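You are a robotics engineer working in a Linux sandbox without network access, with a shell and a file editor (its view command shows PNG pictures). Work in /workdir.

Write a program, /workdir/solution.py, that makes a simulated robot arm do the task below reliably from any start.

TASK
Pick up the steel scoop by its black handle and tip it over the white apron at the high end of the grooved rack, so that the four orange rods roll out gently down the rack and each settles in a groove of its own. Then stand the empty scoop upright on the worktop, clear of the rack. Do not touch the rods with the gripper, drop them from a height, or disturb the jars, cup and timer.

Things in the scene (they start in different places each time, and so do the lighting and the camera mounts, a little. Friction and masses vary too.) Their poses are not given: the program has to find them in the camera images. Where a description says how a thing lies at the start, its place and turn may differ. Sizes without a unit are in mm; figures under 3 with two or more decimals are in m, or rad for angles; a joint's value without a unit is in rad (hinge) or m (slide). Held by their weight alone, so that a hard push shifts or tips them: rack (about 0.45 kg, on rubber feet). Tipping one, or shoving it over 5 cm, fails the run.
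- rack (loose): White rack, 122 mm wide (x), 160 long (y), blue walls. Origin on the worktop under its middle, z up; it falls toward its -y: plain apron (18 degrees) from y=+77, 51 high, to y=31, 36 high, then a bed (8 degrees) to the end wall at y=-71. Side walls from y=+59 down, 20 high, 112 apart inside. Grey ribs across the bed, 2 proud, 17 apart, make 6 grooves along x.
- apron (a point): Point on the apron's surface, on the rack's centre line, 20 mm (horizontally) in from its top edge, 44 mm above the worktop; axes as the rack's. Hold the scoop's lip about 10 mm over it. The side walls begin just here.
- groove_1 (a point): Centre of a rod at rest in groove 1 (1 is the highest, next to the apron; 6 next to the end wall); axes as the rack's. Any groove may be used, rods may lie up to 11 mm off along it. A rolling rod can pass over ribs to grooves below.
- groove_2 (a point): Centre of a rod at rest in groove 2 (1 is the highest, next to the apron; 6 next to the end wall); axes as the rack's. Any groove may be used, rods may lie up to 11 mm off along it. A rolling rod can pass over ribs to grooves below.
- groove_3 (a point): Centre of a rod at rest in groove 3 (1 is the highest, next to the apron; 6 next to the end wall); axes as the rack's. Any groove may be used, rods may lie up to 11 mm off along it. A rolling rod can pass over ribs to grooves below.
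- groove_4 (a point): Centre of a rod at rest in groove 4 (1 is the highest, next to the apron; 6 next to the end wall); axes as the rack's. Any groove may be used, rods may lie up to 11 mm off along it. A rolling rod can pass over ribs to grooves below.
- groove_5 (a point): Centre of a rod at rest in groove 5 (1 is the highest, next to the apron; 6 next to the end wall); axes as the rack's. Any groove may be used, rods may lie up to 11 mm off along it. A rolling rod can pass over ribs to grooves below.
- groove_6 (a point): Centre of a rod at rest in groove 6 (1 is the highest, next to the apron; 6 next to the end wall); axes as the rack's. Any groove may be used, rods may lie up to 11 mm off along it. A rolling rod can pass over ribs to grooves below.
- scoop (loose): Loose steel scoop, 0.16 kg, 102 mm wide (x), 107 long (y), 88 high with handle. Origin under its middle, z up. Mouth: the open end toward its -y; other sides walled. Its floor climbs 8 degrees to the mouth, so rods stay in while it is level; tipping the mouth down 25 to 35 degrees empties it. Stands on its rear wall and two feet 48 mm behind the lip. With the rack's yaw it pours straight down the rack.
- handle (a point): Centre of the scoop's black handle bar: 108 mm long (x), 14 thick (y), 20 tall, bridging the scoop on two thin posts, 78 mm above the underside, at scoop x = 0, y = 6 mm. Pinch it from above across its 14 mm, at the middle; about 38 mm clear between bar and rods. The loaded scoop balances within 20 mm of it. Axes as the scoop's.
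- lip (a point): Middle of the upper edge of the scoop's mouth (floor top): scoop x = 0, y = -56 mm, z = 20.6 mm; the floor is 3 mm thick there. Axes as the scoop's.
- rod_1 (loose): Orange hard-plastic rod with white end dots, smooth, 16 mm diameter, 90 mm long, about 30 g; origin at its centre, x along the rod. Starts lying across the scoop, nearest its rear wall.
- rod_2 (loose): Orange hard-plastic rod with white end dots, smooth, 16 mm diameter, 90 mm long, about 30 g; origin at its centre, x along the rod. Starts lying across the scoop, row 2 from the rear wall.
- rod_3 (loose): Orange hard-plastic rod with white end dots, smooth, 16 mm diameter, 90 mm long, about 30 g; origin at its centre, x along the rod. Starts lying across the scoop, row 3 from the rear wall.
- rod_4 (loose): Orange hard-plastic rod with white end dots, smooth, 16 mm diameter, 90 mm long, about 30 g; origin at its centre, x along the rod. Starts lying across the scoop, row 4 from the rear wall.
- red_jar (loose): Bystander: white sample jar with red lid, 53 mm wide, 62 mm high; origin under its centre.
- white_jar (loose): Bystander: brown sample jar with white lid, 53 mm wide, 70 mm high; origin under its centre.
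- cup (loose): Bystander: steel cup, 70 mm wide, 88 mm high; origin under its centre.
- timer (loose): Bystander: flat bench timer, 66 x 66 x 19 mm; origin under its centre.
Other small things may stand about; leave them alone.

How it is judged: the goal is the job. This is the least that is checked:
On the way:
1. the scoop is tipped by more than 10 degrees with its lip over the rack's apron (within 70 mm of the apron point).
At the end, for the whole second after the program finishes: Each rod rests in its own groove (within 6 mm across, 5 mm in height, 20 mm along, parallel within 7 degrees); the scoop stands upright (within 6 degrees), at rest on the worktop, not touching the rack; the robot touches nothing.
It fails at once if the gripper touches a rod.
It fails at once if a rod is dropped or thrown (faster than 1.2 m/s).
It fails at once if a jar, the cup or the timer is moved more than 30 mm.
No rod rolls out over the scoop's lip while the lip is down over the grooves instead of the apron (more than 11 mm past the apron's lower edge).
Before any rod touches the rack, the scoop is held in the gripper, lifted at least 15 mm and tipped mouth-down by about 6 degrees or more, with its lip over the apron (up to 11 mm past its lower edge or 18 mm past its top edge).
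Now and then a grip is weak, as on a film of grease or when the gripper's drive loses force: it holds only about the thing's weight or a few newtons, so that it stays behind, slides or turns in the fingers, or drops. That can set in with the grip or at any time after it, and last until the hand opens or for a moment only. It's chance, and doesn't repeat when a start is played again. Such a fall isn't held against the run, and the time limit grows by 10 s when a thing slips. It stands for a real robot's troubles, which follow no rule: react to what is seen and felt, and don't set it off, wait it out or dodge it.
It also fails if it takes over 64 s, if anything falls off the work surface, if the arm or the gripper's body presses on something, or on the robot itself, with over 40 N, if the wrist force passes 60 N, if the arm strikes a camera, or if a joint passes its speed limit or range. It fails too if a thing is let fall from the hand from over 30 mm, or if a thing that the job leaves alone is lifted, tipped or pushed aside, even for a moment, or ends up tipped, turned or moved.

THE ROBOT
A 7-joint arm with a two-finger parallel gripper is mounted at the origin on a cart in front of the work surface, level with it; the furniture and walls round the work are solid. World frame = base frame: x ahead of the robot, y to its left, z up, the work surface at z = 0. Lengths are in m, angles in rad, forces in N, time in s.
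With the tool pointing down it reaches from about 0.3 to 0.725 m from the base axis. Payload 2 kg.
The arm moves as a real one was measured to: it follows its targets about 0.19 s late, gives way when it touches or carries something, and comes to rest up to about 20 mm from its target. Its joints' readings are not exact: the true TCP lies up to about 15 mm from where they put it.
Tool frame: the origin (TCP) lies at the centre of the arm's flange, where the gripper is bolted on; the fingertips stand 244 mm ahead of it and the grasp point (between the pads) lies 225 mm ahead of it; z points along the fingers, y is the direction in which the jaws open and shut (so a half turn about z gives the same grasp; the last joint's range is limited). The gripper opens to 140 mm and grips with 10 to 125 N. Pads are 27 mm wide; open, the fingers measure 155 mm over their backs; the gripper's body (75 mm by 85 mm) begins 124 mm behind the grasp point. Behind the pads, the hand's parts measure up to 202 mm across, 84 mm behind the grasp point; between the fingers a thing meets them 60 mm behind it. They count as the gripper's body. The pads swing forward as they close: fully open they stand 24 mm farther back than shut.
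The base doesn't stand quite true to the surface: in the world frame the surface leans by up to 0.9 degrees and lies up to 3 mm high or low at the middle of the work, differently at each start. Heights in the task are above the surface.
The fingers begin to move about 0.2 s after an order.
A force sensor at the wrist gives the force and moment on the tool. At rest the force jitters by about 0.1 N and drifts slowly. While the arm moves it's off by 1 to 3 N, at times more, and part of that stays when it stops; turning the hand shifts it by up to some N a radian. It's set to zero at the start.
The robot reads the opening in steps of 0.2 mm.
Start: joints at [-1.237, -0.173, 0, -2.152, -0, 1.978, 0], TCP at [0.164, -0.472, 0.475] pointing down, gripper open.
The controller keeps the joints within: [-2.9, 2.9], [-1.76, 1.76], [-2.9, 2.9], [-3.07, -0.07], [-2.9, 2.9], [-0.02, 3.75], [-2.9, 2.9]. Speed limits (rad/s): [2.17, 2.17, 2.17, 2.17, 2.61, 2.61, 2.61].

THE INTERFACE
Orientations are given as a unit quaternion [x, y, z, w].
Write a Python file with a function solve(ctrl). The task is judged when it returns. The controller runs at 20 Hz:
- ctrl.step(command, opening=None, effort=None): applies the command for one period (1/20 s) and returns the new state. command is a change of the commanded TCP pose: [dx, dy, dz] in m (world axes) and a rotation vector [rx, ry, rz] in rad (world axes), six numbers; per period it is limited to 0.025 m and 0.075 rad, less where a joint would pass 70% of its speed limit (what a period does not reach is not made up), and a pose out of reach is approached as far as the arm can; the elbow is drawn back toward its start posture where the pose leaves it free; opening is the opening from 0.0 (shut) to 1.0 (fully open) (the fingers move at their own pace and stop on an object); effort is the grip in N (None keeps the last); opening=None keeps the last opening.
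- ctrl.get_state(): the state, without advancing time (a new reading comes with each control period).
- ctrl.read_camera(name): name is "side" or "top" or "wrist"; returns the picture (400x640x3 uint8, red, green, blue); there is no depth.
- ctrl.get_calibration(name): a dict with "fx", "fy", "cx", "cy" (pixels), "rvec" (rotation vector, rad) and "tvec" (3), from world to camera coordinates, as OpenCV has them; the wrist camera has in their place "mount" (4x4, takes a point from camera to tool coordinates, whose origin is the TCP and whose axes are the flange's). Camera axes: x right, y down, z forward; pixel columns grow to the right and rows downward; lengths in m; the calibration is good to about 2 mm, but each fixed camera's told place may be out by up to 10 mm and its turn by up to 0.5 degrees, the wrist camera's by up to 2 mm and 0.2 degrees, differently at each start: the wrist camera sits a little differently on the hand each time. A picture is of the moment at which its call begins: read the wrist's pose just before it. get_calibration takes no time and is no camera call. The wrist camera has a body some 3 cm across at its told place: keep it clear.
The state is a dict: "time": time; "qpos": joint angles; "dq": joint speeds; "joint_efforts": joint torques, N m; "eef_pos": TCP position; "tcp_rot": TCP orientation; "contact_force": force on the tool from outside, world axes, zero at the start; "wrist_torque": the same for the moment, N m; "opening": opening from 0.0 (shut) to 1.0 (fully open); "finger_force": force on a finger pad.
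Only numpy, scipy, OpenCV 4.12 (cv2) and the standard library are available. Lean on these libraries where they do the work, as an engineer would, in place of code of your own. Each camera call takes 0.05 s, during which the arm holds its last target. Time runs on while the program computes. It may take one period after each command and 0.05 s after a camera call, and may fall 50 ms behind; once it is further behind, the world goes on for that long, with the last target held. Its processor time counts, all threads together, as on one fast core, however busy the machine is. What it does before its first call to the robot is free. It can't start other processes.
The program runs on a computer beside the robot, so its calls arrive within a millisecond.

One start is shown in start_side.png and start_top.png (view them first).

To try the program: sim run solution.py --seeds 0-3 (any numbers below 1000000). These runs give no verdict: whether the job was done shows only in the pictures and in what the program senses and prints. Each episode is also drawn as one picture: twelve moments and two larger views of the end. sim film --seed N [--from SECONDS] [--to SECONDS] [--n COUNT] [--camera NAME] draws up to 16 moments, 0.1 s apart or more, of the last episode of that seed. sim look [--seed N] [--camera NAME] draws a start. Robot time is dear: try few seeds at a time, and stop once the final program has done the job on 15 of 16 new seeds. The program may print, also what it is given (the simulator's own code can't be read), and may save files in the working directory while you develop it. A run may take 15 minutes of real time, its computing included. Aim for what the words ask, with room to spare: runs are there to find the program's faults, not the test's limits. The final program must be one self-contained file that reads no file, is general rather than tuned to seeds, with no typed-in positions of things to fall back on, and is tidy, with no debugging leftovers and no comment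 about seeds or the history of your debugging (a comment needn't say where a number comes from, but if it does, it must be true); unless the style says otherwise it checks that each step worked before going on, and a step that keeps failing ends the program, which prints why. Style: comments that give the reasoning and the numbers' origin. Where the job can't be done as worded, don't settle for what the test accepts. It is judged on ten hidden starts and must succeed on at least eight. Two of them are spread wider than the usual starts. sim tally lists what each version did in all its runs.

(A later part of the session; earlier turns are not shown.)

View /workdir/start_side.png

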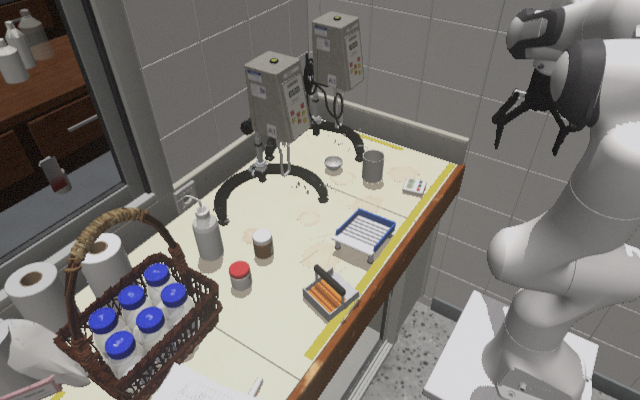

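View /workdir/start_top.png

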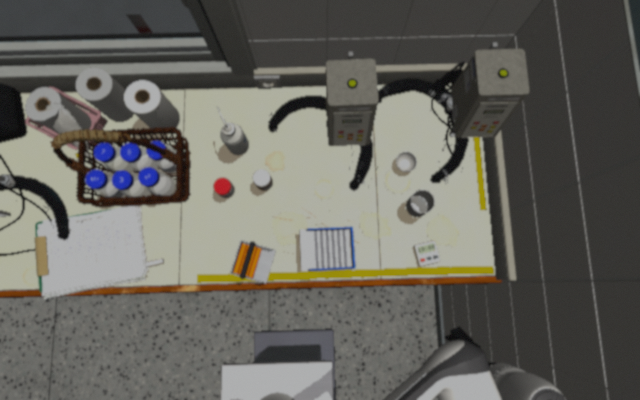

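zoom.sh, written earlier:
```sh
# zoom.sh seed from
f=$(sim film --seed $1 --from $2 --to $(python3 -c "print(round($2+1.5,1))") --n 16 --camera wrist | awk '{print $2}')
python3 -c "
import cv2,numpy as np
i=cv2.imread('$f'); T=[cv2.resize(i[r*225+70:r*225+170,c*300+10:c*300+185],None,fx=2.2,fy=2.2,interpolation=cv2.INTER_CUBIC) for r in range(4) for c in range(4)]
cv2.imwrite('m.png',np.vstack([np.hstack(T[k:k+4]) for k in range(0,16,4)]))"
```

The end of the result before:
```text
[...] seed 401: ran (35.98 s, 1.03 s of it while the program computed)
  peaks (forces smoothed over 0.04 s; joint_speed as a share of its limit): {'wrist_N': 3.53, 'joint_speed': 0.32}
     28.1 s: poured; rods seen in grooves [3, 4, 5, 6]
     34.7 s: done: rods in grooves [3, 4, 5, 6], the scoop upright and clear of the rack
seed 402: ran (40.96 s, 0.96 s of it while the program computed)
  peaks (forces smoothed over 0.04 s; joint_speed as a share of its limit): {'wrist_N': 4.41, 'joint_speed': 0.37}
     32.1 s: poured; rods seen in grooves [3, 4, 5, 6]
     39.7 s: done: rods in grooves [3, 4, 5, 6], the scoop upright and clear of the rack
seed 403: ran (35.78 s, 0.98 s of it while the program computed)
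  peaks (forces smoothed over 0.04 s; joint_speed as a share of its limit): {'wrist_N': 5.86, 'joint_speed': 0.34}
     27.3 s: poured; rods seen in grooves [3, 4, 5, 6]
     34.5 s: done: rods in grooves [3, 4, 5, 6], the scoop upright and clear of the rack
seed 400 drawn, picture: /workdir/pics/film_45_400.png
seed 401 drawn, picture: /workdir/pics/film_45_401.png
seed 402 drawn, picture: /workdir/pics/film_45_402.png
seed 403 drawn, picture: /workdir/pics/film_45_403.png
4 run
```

```bash
cd /workdir && sim run solution.py --seeds 404-407 | grep -v -e printed: -e drawn
cat > dev/ends.py <<'E'
import sys,glob,os,cv2,numpy as np
I=[]
for s in sys.argv[1:]:
    i=cv2.imread(max(glob.glob(f'pics/film_*_{s}.png'),key=os.path.getmtime))[675:]; i=cv2.resize(i,None,fx=.8,fy=.8,interpolation=cv2.INTER_AREA); cv2.putText(i,s,(400,30),0,1,(0,0,255),2); I.append(i)
cv2.imwrite('m.png',np.vstack([np.hstack(I[k:k+2]) for k in range(0,len(I),2)]))
E
python3 dev/ends.py 400 401 402 403 404 405 406 407
```

View /workdir/m.png

```text
seed 404: ran (31.87 s, 0.72 s of it while the program computed)
  peaks (forces smoothed over 0.04 s; joint_speed as a share of its limit): {'wrist_N': 3.31, 'joint_speed': 0.37}
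     24.4 s: poured; rods seen in grooves [3, 4, 5, 6]
     30.6 s: done: rods in grooves [3, 4, 5, 6], the scoop upright and clear of the rack
seed 405: ran (49.71 s, 0.51 s of it while the program computed)
  peaks (forces smoothed over 0.04 s; joint_speed as a share of its limit): {'wrist_N': 3.87, 'joint_speed': 0.32}
     27.7 s: poured; rods seen in grooves [4, 5, 6]
     36.9 s: swept the bed with the lip; rods seen in grooves [3, 4, 5, 6]
     48.4 s: done: rods in grooves [3, 4, 5, 6], the scoop upright and clear of the rack
seed 406: ran (34.13 s, 0.68 s of it while the program computed)
  peaks (forces smoothed over 0.04 s; joint_speed as a share of its limit): {'wrist_N': 4.2, 'joint_speed': 0.25}
     25.5 s: poured; rods seen in grooves [3, 4, 5, 6]
     32.8 s: done: rods in grooves [3, 4, 5, 6], the scoop upright and clear of the rack
seed 407: ran (33.08 s, 0.88 s of it while the program computed)
  peaks (forces smoothed over 0.04 s; joint_speed as a share of its limit): {'wrist_N': 7.17, 'joint_speed': 0.25}
     25.0 s: poured; rods seen in grooves [3, 4, 5, 6]
     31.8 s: done: rods in grooves [3, 4, 5, 6], the scoop upright and clear of the rack
4 run
```

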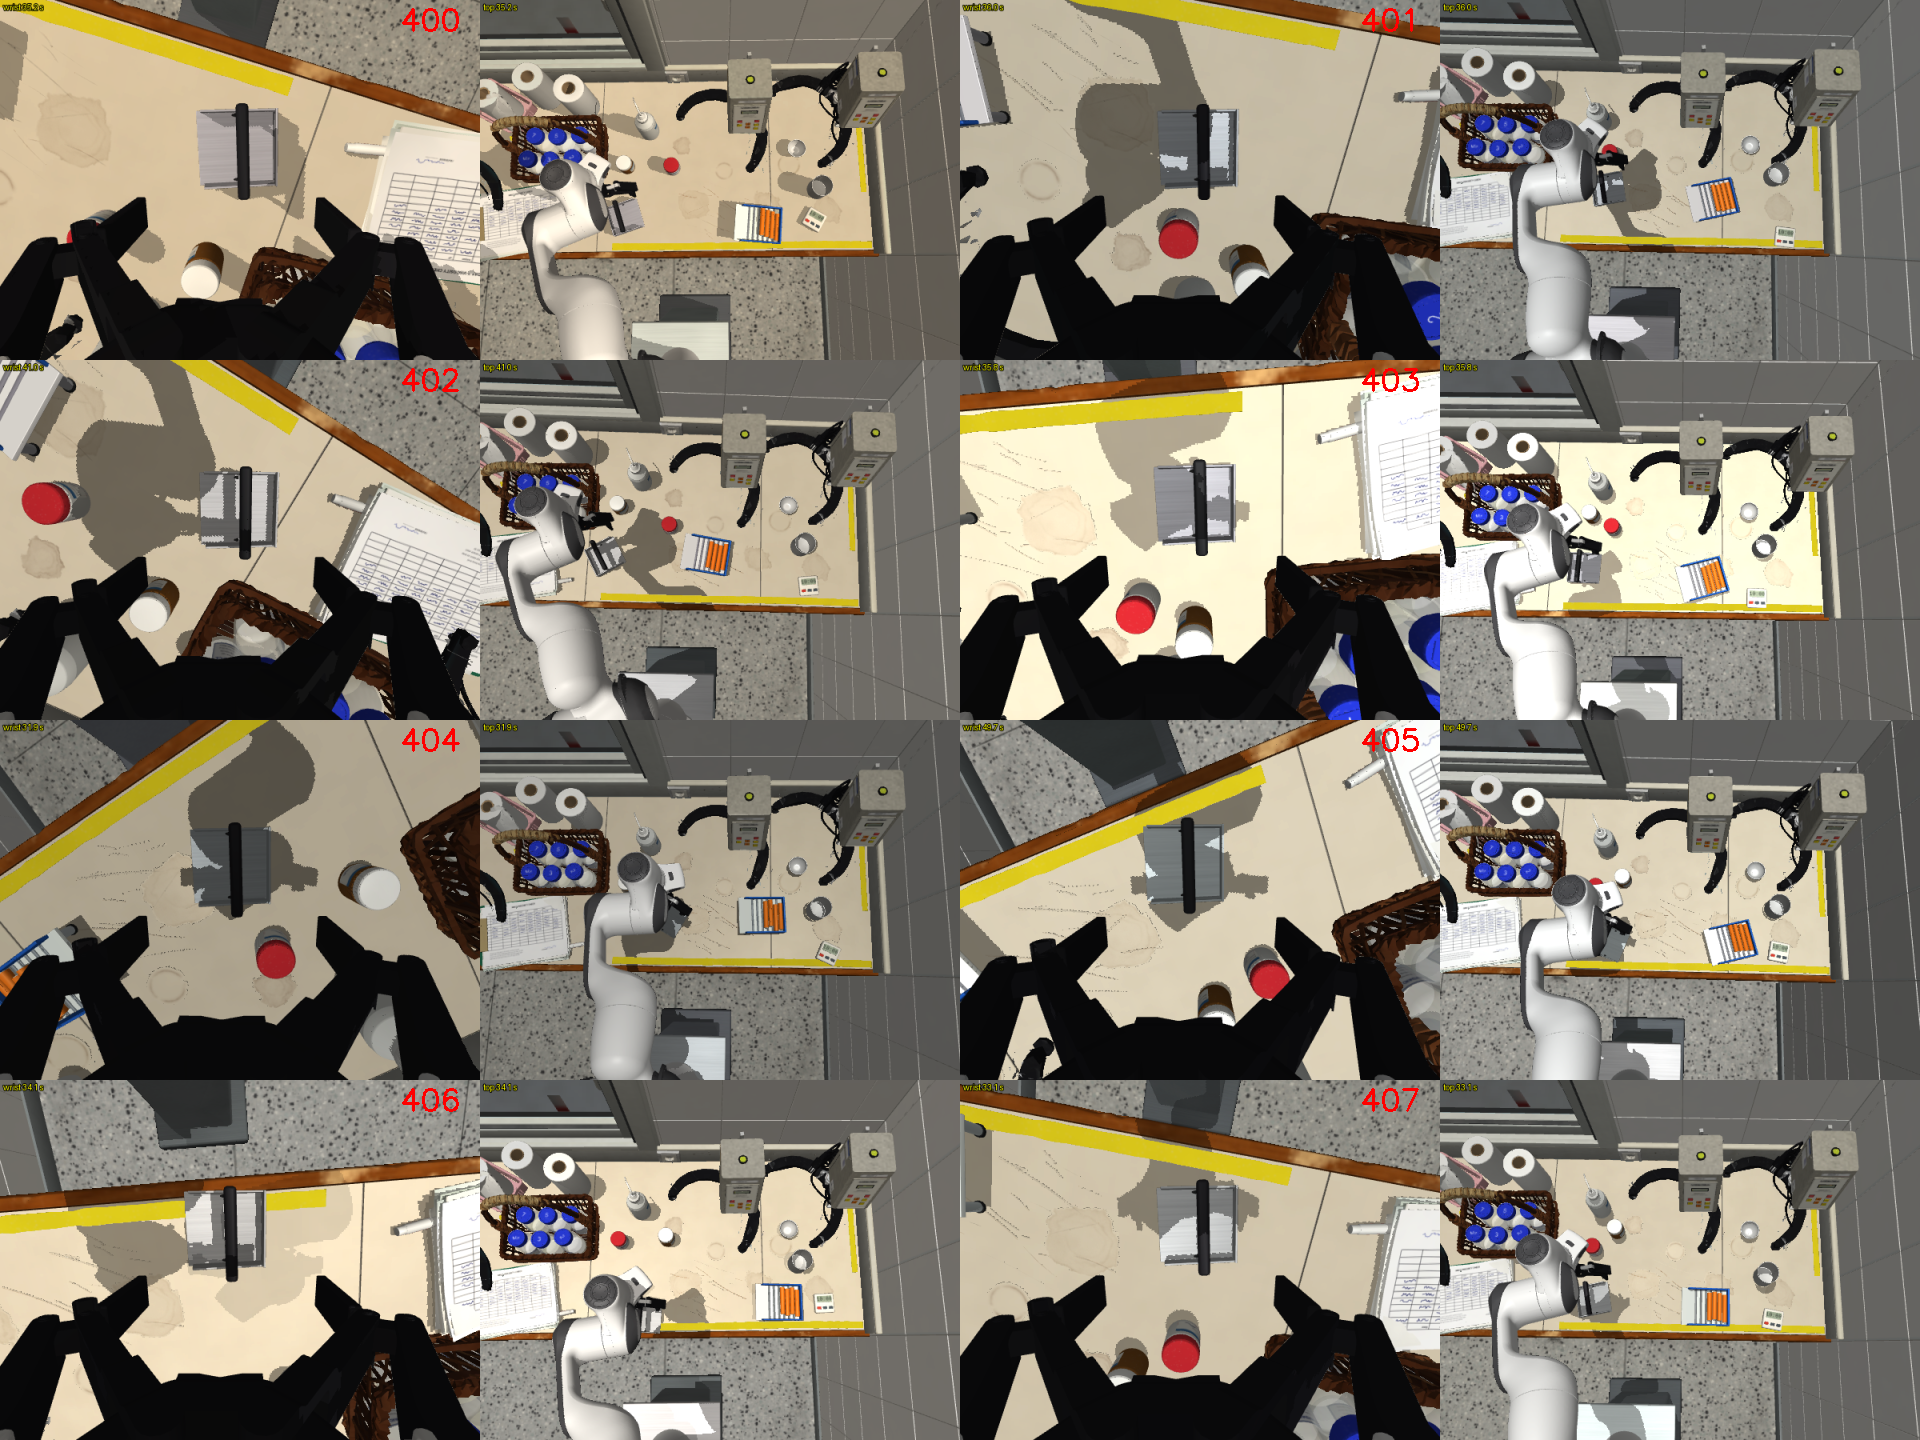

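```bash
cd /workdir && sim run solution.py --seeds 408-411 | grep -v -e printed: -e drawn
```

```text
seed 408: ran (35.8 s, 0.65 s of it while the program computed)
  peaks (forces smoothed over 0.04 s; joint_speed as a share of its limit): {'wrist_N': 5.09, 'joint_speed': 0.31}
     27.6 s: poured; rods seen in grooves [3, 4, 5, 6]
     34.5 s: done: rods in grooves [3, 4, 5, 6], the scoop upright and clear of the rack
seed 409: ran (32.11 s, 0.51 s of it while the program computed)
  peaks (forces smoothed over 0.04 s; joint_speed as a share of its limit): {'wrist_N': 6.52, 'joint_speed': 0.21}
     24.5 s: poured; rods seen in grooves [3, 4, 5, 6]
     30.8 s: done: rods in grooves [3, 4, 5, 6], the scoop upright and clear of the rack
seed 410: ran (53.72 s, 0.42 s of it while the program computed)
  peaks (forces smoothed over 0.04 s; joint_speed as a share of its limit): {'wrist_N': 3.6, 'joint_speed': 0.38}
     29.1 s: poured; rods seen in grooves [4, 5, 6]
     40.3 s: swept the bed with the lip; rods seen in grooves [4, 5, 6]
     52.4 s: giving up: the scoop is empty and parked, but only grooves [4, 5, 6] hold a rod
seed 411: ran (38.31 s, 0.56 s of it while the program computed)
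  peaks (forces smoothed over 0.04 s; joint_speed as a share of its limit): {'wrist_N': 6.46, 'joint_speed': 0.29}
      9.5 s: the grip lost its force
     30.6 s: poured; rods seen in grooves [3, 4, 5, 6]
     37.0 s: done: rods in grooves [3, 4, 5, 6], the scoop upright and clear of the rack
4 run
```

```bash
cd /workdir && bash dev/zoom.sh 410 21.2; cp m.png m1.png; f=$(sim film --seed 410 --from 35 --to 42.5 --n 16 --camera wrist | awk '{print $2}'); python3 -c "
import cv2,numpy as np
i=cv2.imread('$f'); T=[cv2.resize(i[r*225+70:r*225+170,c*300+10:c*300+185],None,fx=2.2,fy=2.2,interpolation=cv2.INTER_CUBIC) for r in range(4) for c in range(4)]
cv2.imwrite('m2.png',np.vstack([np.hstack(T[k:k+4]) for k in range(0,16,4)]))"; cp $(ls -t pics/film_*_410.png|head -1) m3.png
```

View /workdir/m1.png

View /workdir/m2.png

View /workdir/m3.png

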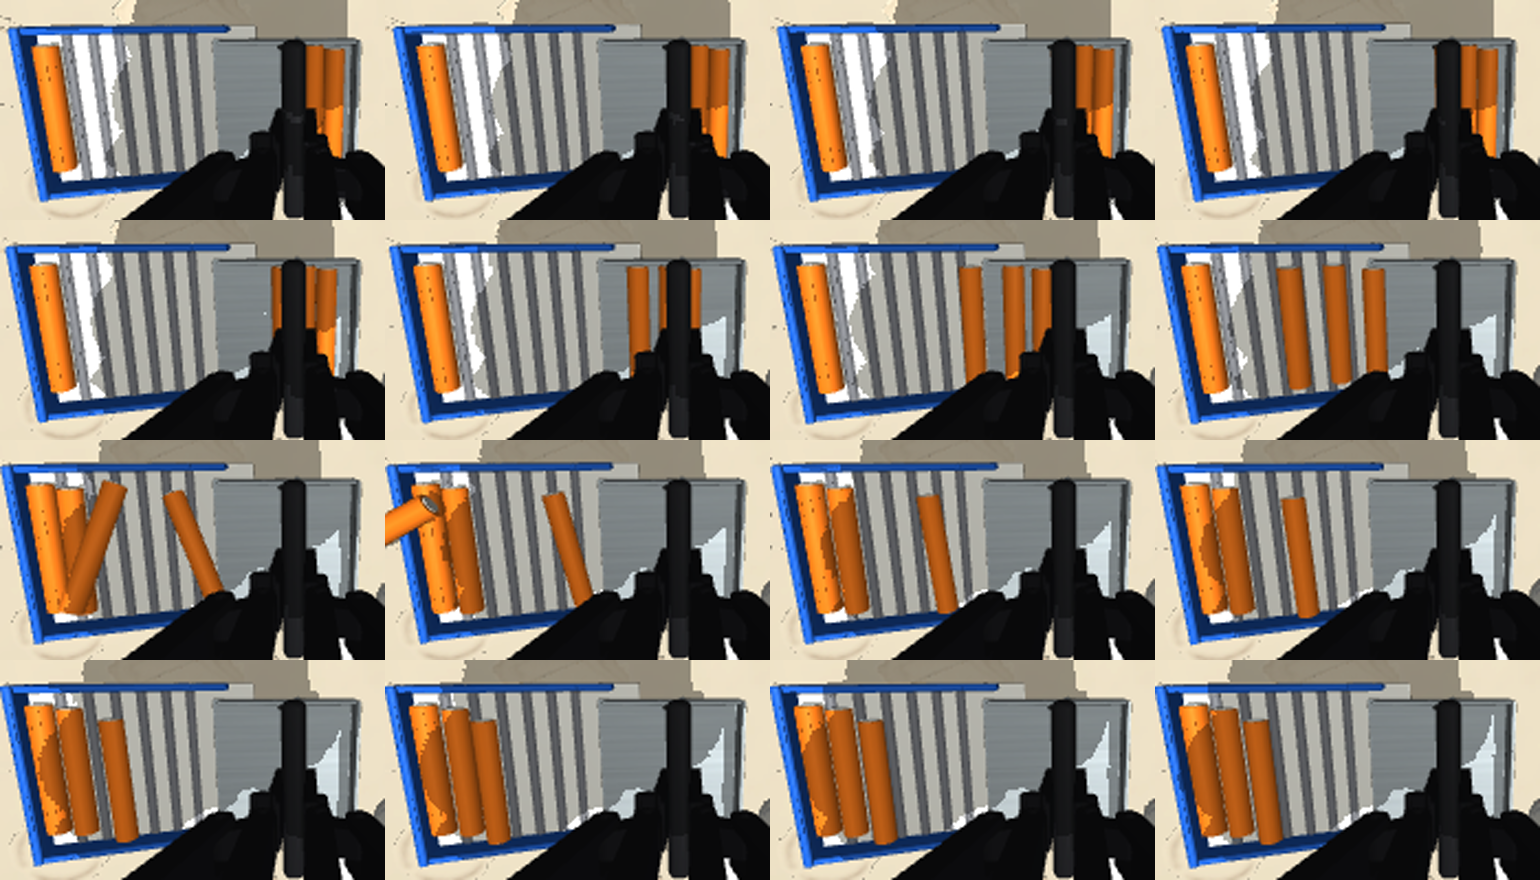

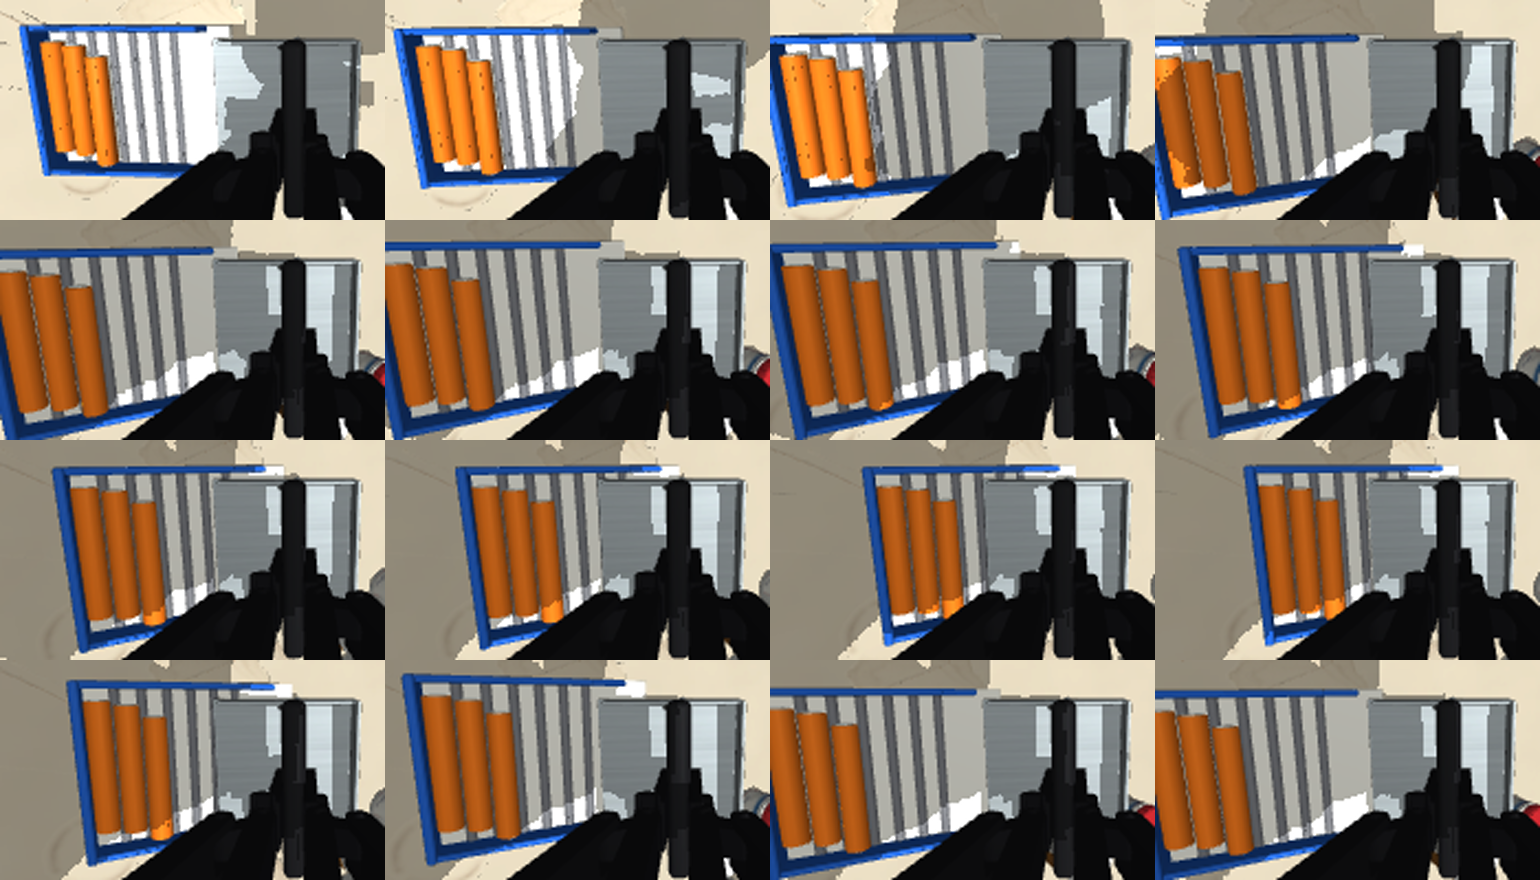

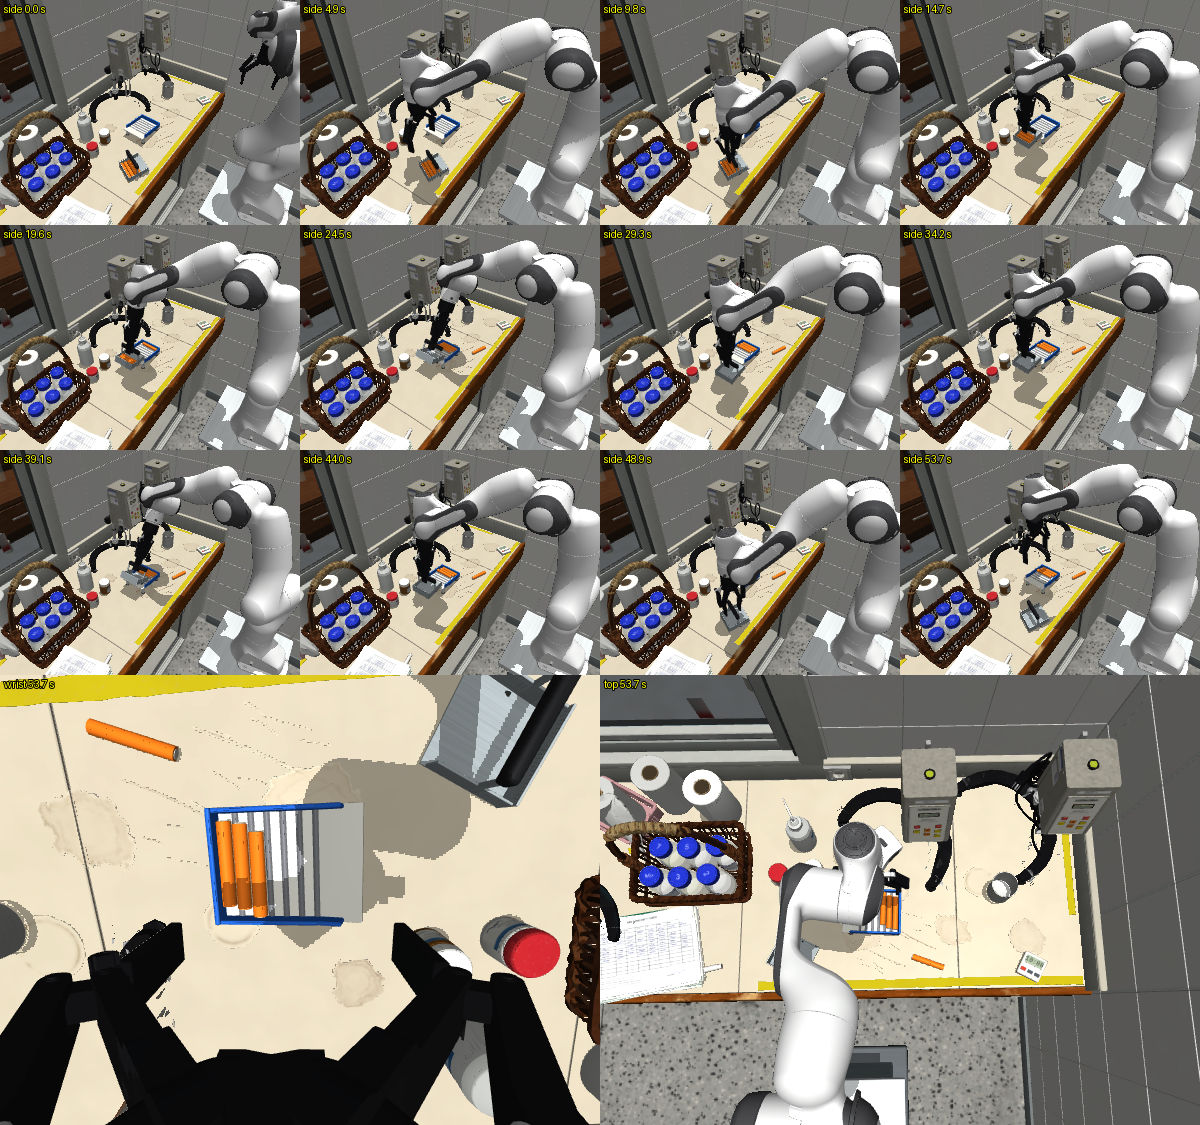

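```bash
cd /workdir && sim run solution.py --seeds 412-415 | grep -v -e printed: -e drawn; python3 dev/ends.py 408 409 410 411 412 413 414 415; sim tally | tail -6; md5sum solution.py
```

View /workdir/m.png

```text
seed 412: ran (32.02 s, 1.27 s of it while the program computed)
  peaks (forces smoothed over 0.04 s; joint_speed as a share of its limit): {'wrist_N': 3.42, 'joint_speed': 0.31}
     24.9 s: poured; rods seen in grooves [3, 4, 5, 6]
     30.7 s: done: rods in grooves [3, 4, 5, 6], the scoop upright and clear of the rack
seed 413: ran (35.76 s, 1.36 s of it while the program computed)
  peaks (forces smoothed over 0.04 s; joint_speed as a share of its limit): {'wrist_N': 3.48, 'joint_speed': 0.28}
     27.4 s: poured; rods seen in grooves [3, 4, 5, 6]
     34.5 s: done: rods in grooves [3, 4, 5, 6], the scoop upright and clear of the rack
seed 414: ran (31.93 s, 0.78 s of it while the program computed)
  peaks (forces smoothed over 0.04 s; joint_speed as a share of its limit): {'wrist_N': 3.67, 'joint_speed': 0.25}
     24.2 s: poured; rods seen in grooves [3, 4, 5, 6]
     30.6 s: done: rods in grooves [3, 4, 5, 6], the scoop upright and clear of the rack
seed 415: ran (37.53 s, 0.83 s of it while the program computed)
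  peaks (forces smoothed over 0.04 s; joint_speed as a share of its limit): {'wrist_N': 3.75, 'joint_speed': 0.42}
      9.8 s: the grip lost its force
     29.9 s: poured; rods seen in grooves [3, 4, 5, 6]
     36.2 s: done: rods in grooves [3, 4, 5, 6], the scoop upright and clear of the rack
4 run
version 18, dev/run.py: 1 runs, on seeds 202; peak wrist force 3 N, highest fall 12 mm, largest shift of a thing to be left alone 0 mm
version 19, dev/run.py: 3 runs, on seeds 100-101,202; peak wrist force 6 N, highest fall 11 mm, largest shift of a thing to be left alone 0 mm
version 20, solution.py: 4 runs, on seeds 300-303; peak wrist force 5 N, highest fall 9 mm, largest shift of a thing to be left alone 0 mm
version 21, dev/run.py: 1 runs, on seeds 301; peak wrist force 6 N, highest fall 5 mm, largest shift of a thing to be left alone 0 mm
version 22, dev/run.py: 1 runs, on seeds 301; peak wrist force 3 N, highest fall 5 mm, largest shift of a thing to be left alone 0 mm
version 23, solution.py as it stands: 16 runs, on seeds 400-415; peak wrist force 7 N, highest fall 11 mm, largest shift of a thing to be left alone 0 mm
e7d85bf5e4dcdeb7ce67e39351646041  solution.py
```

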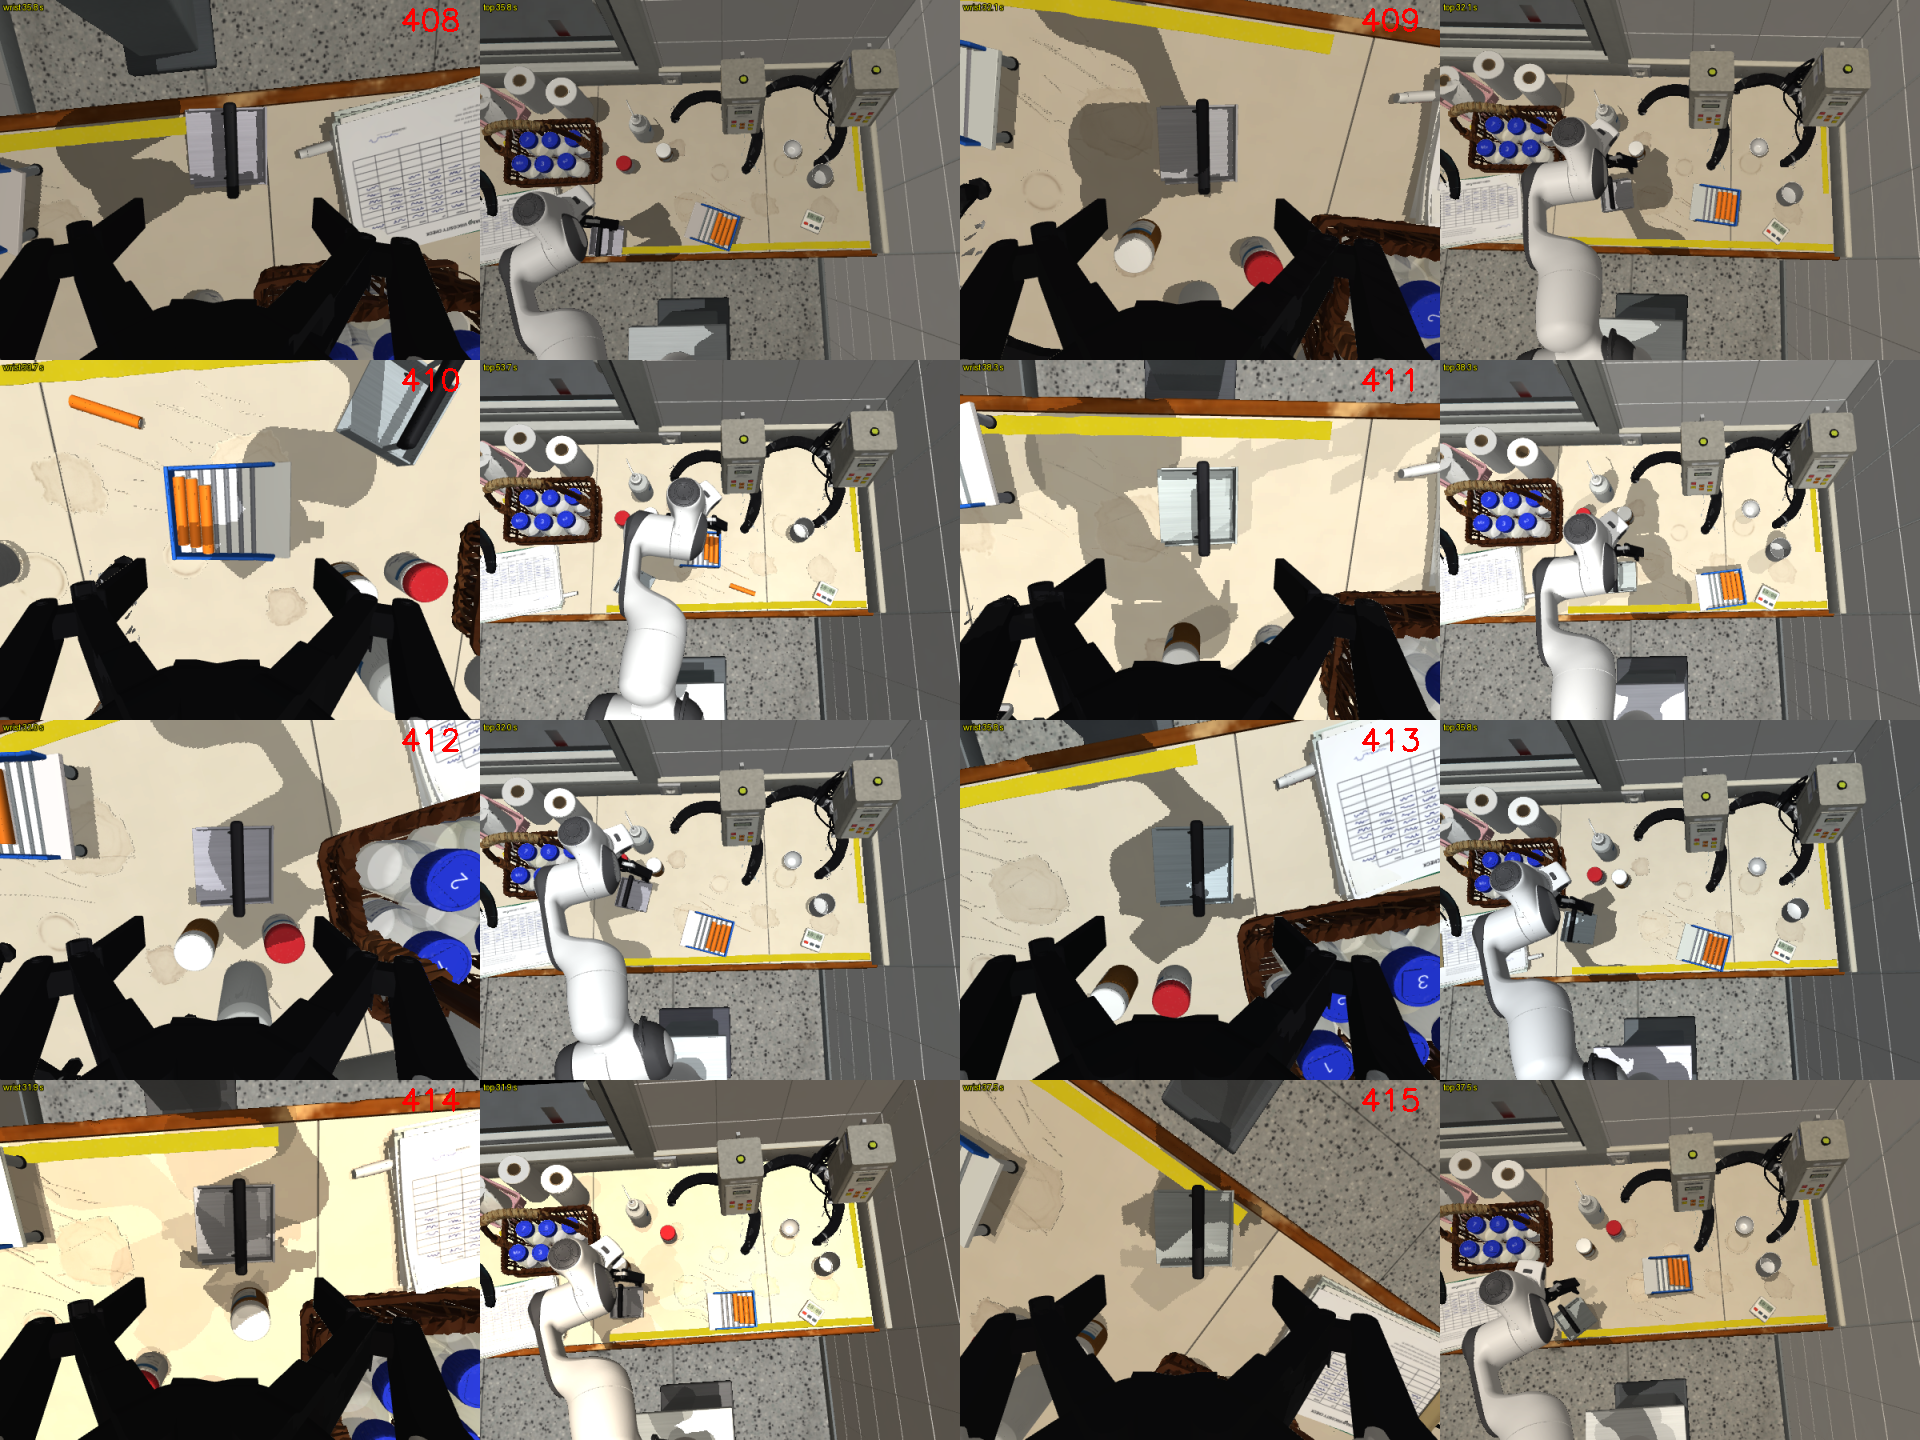

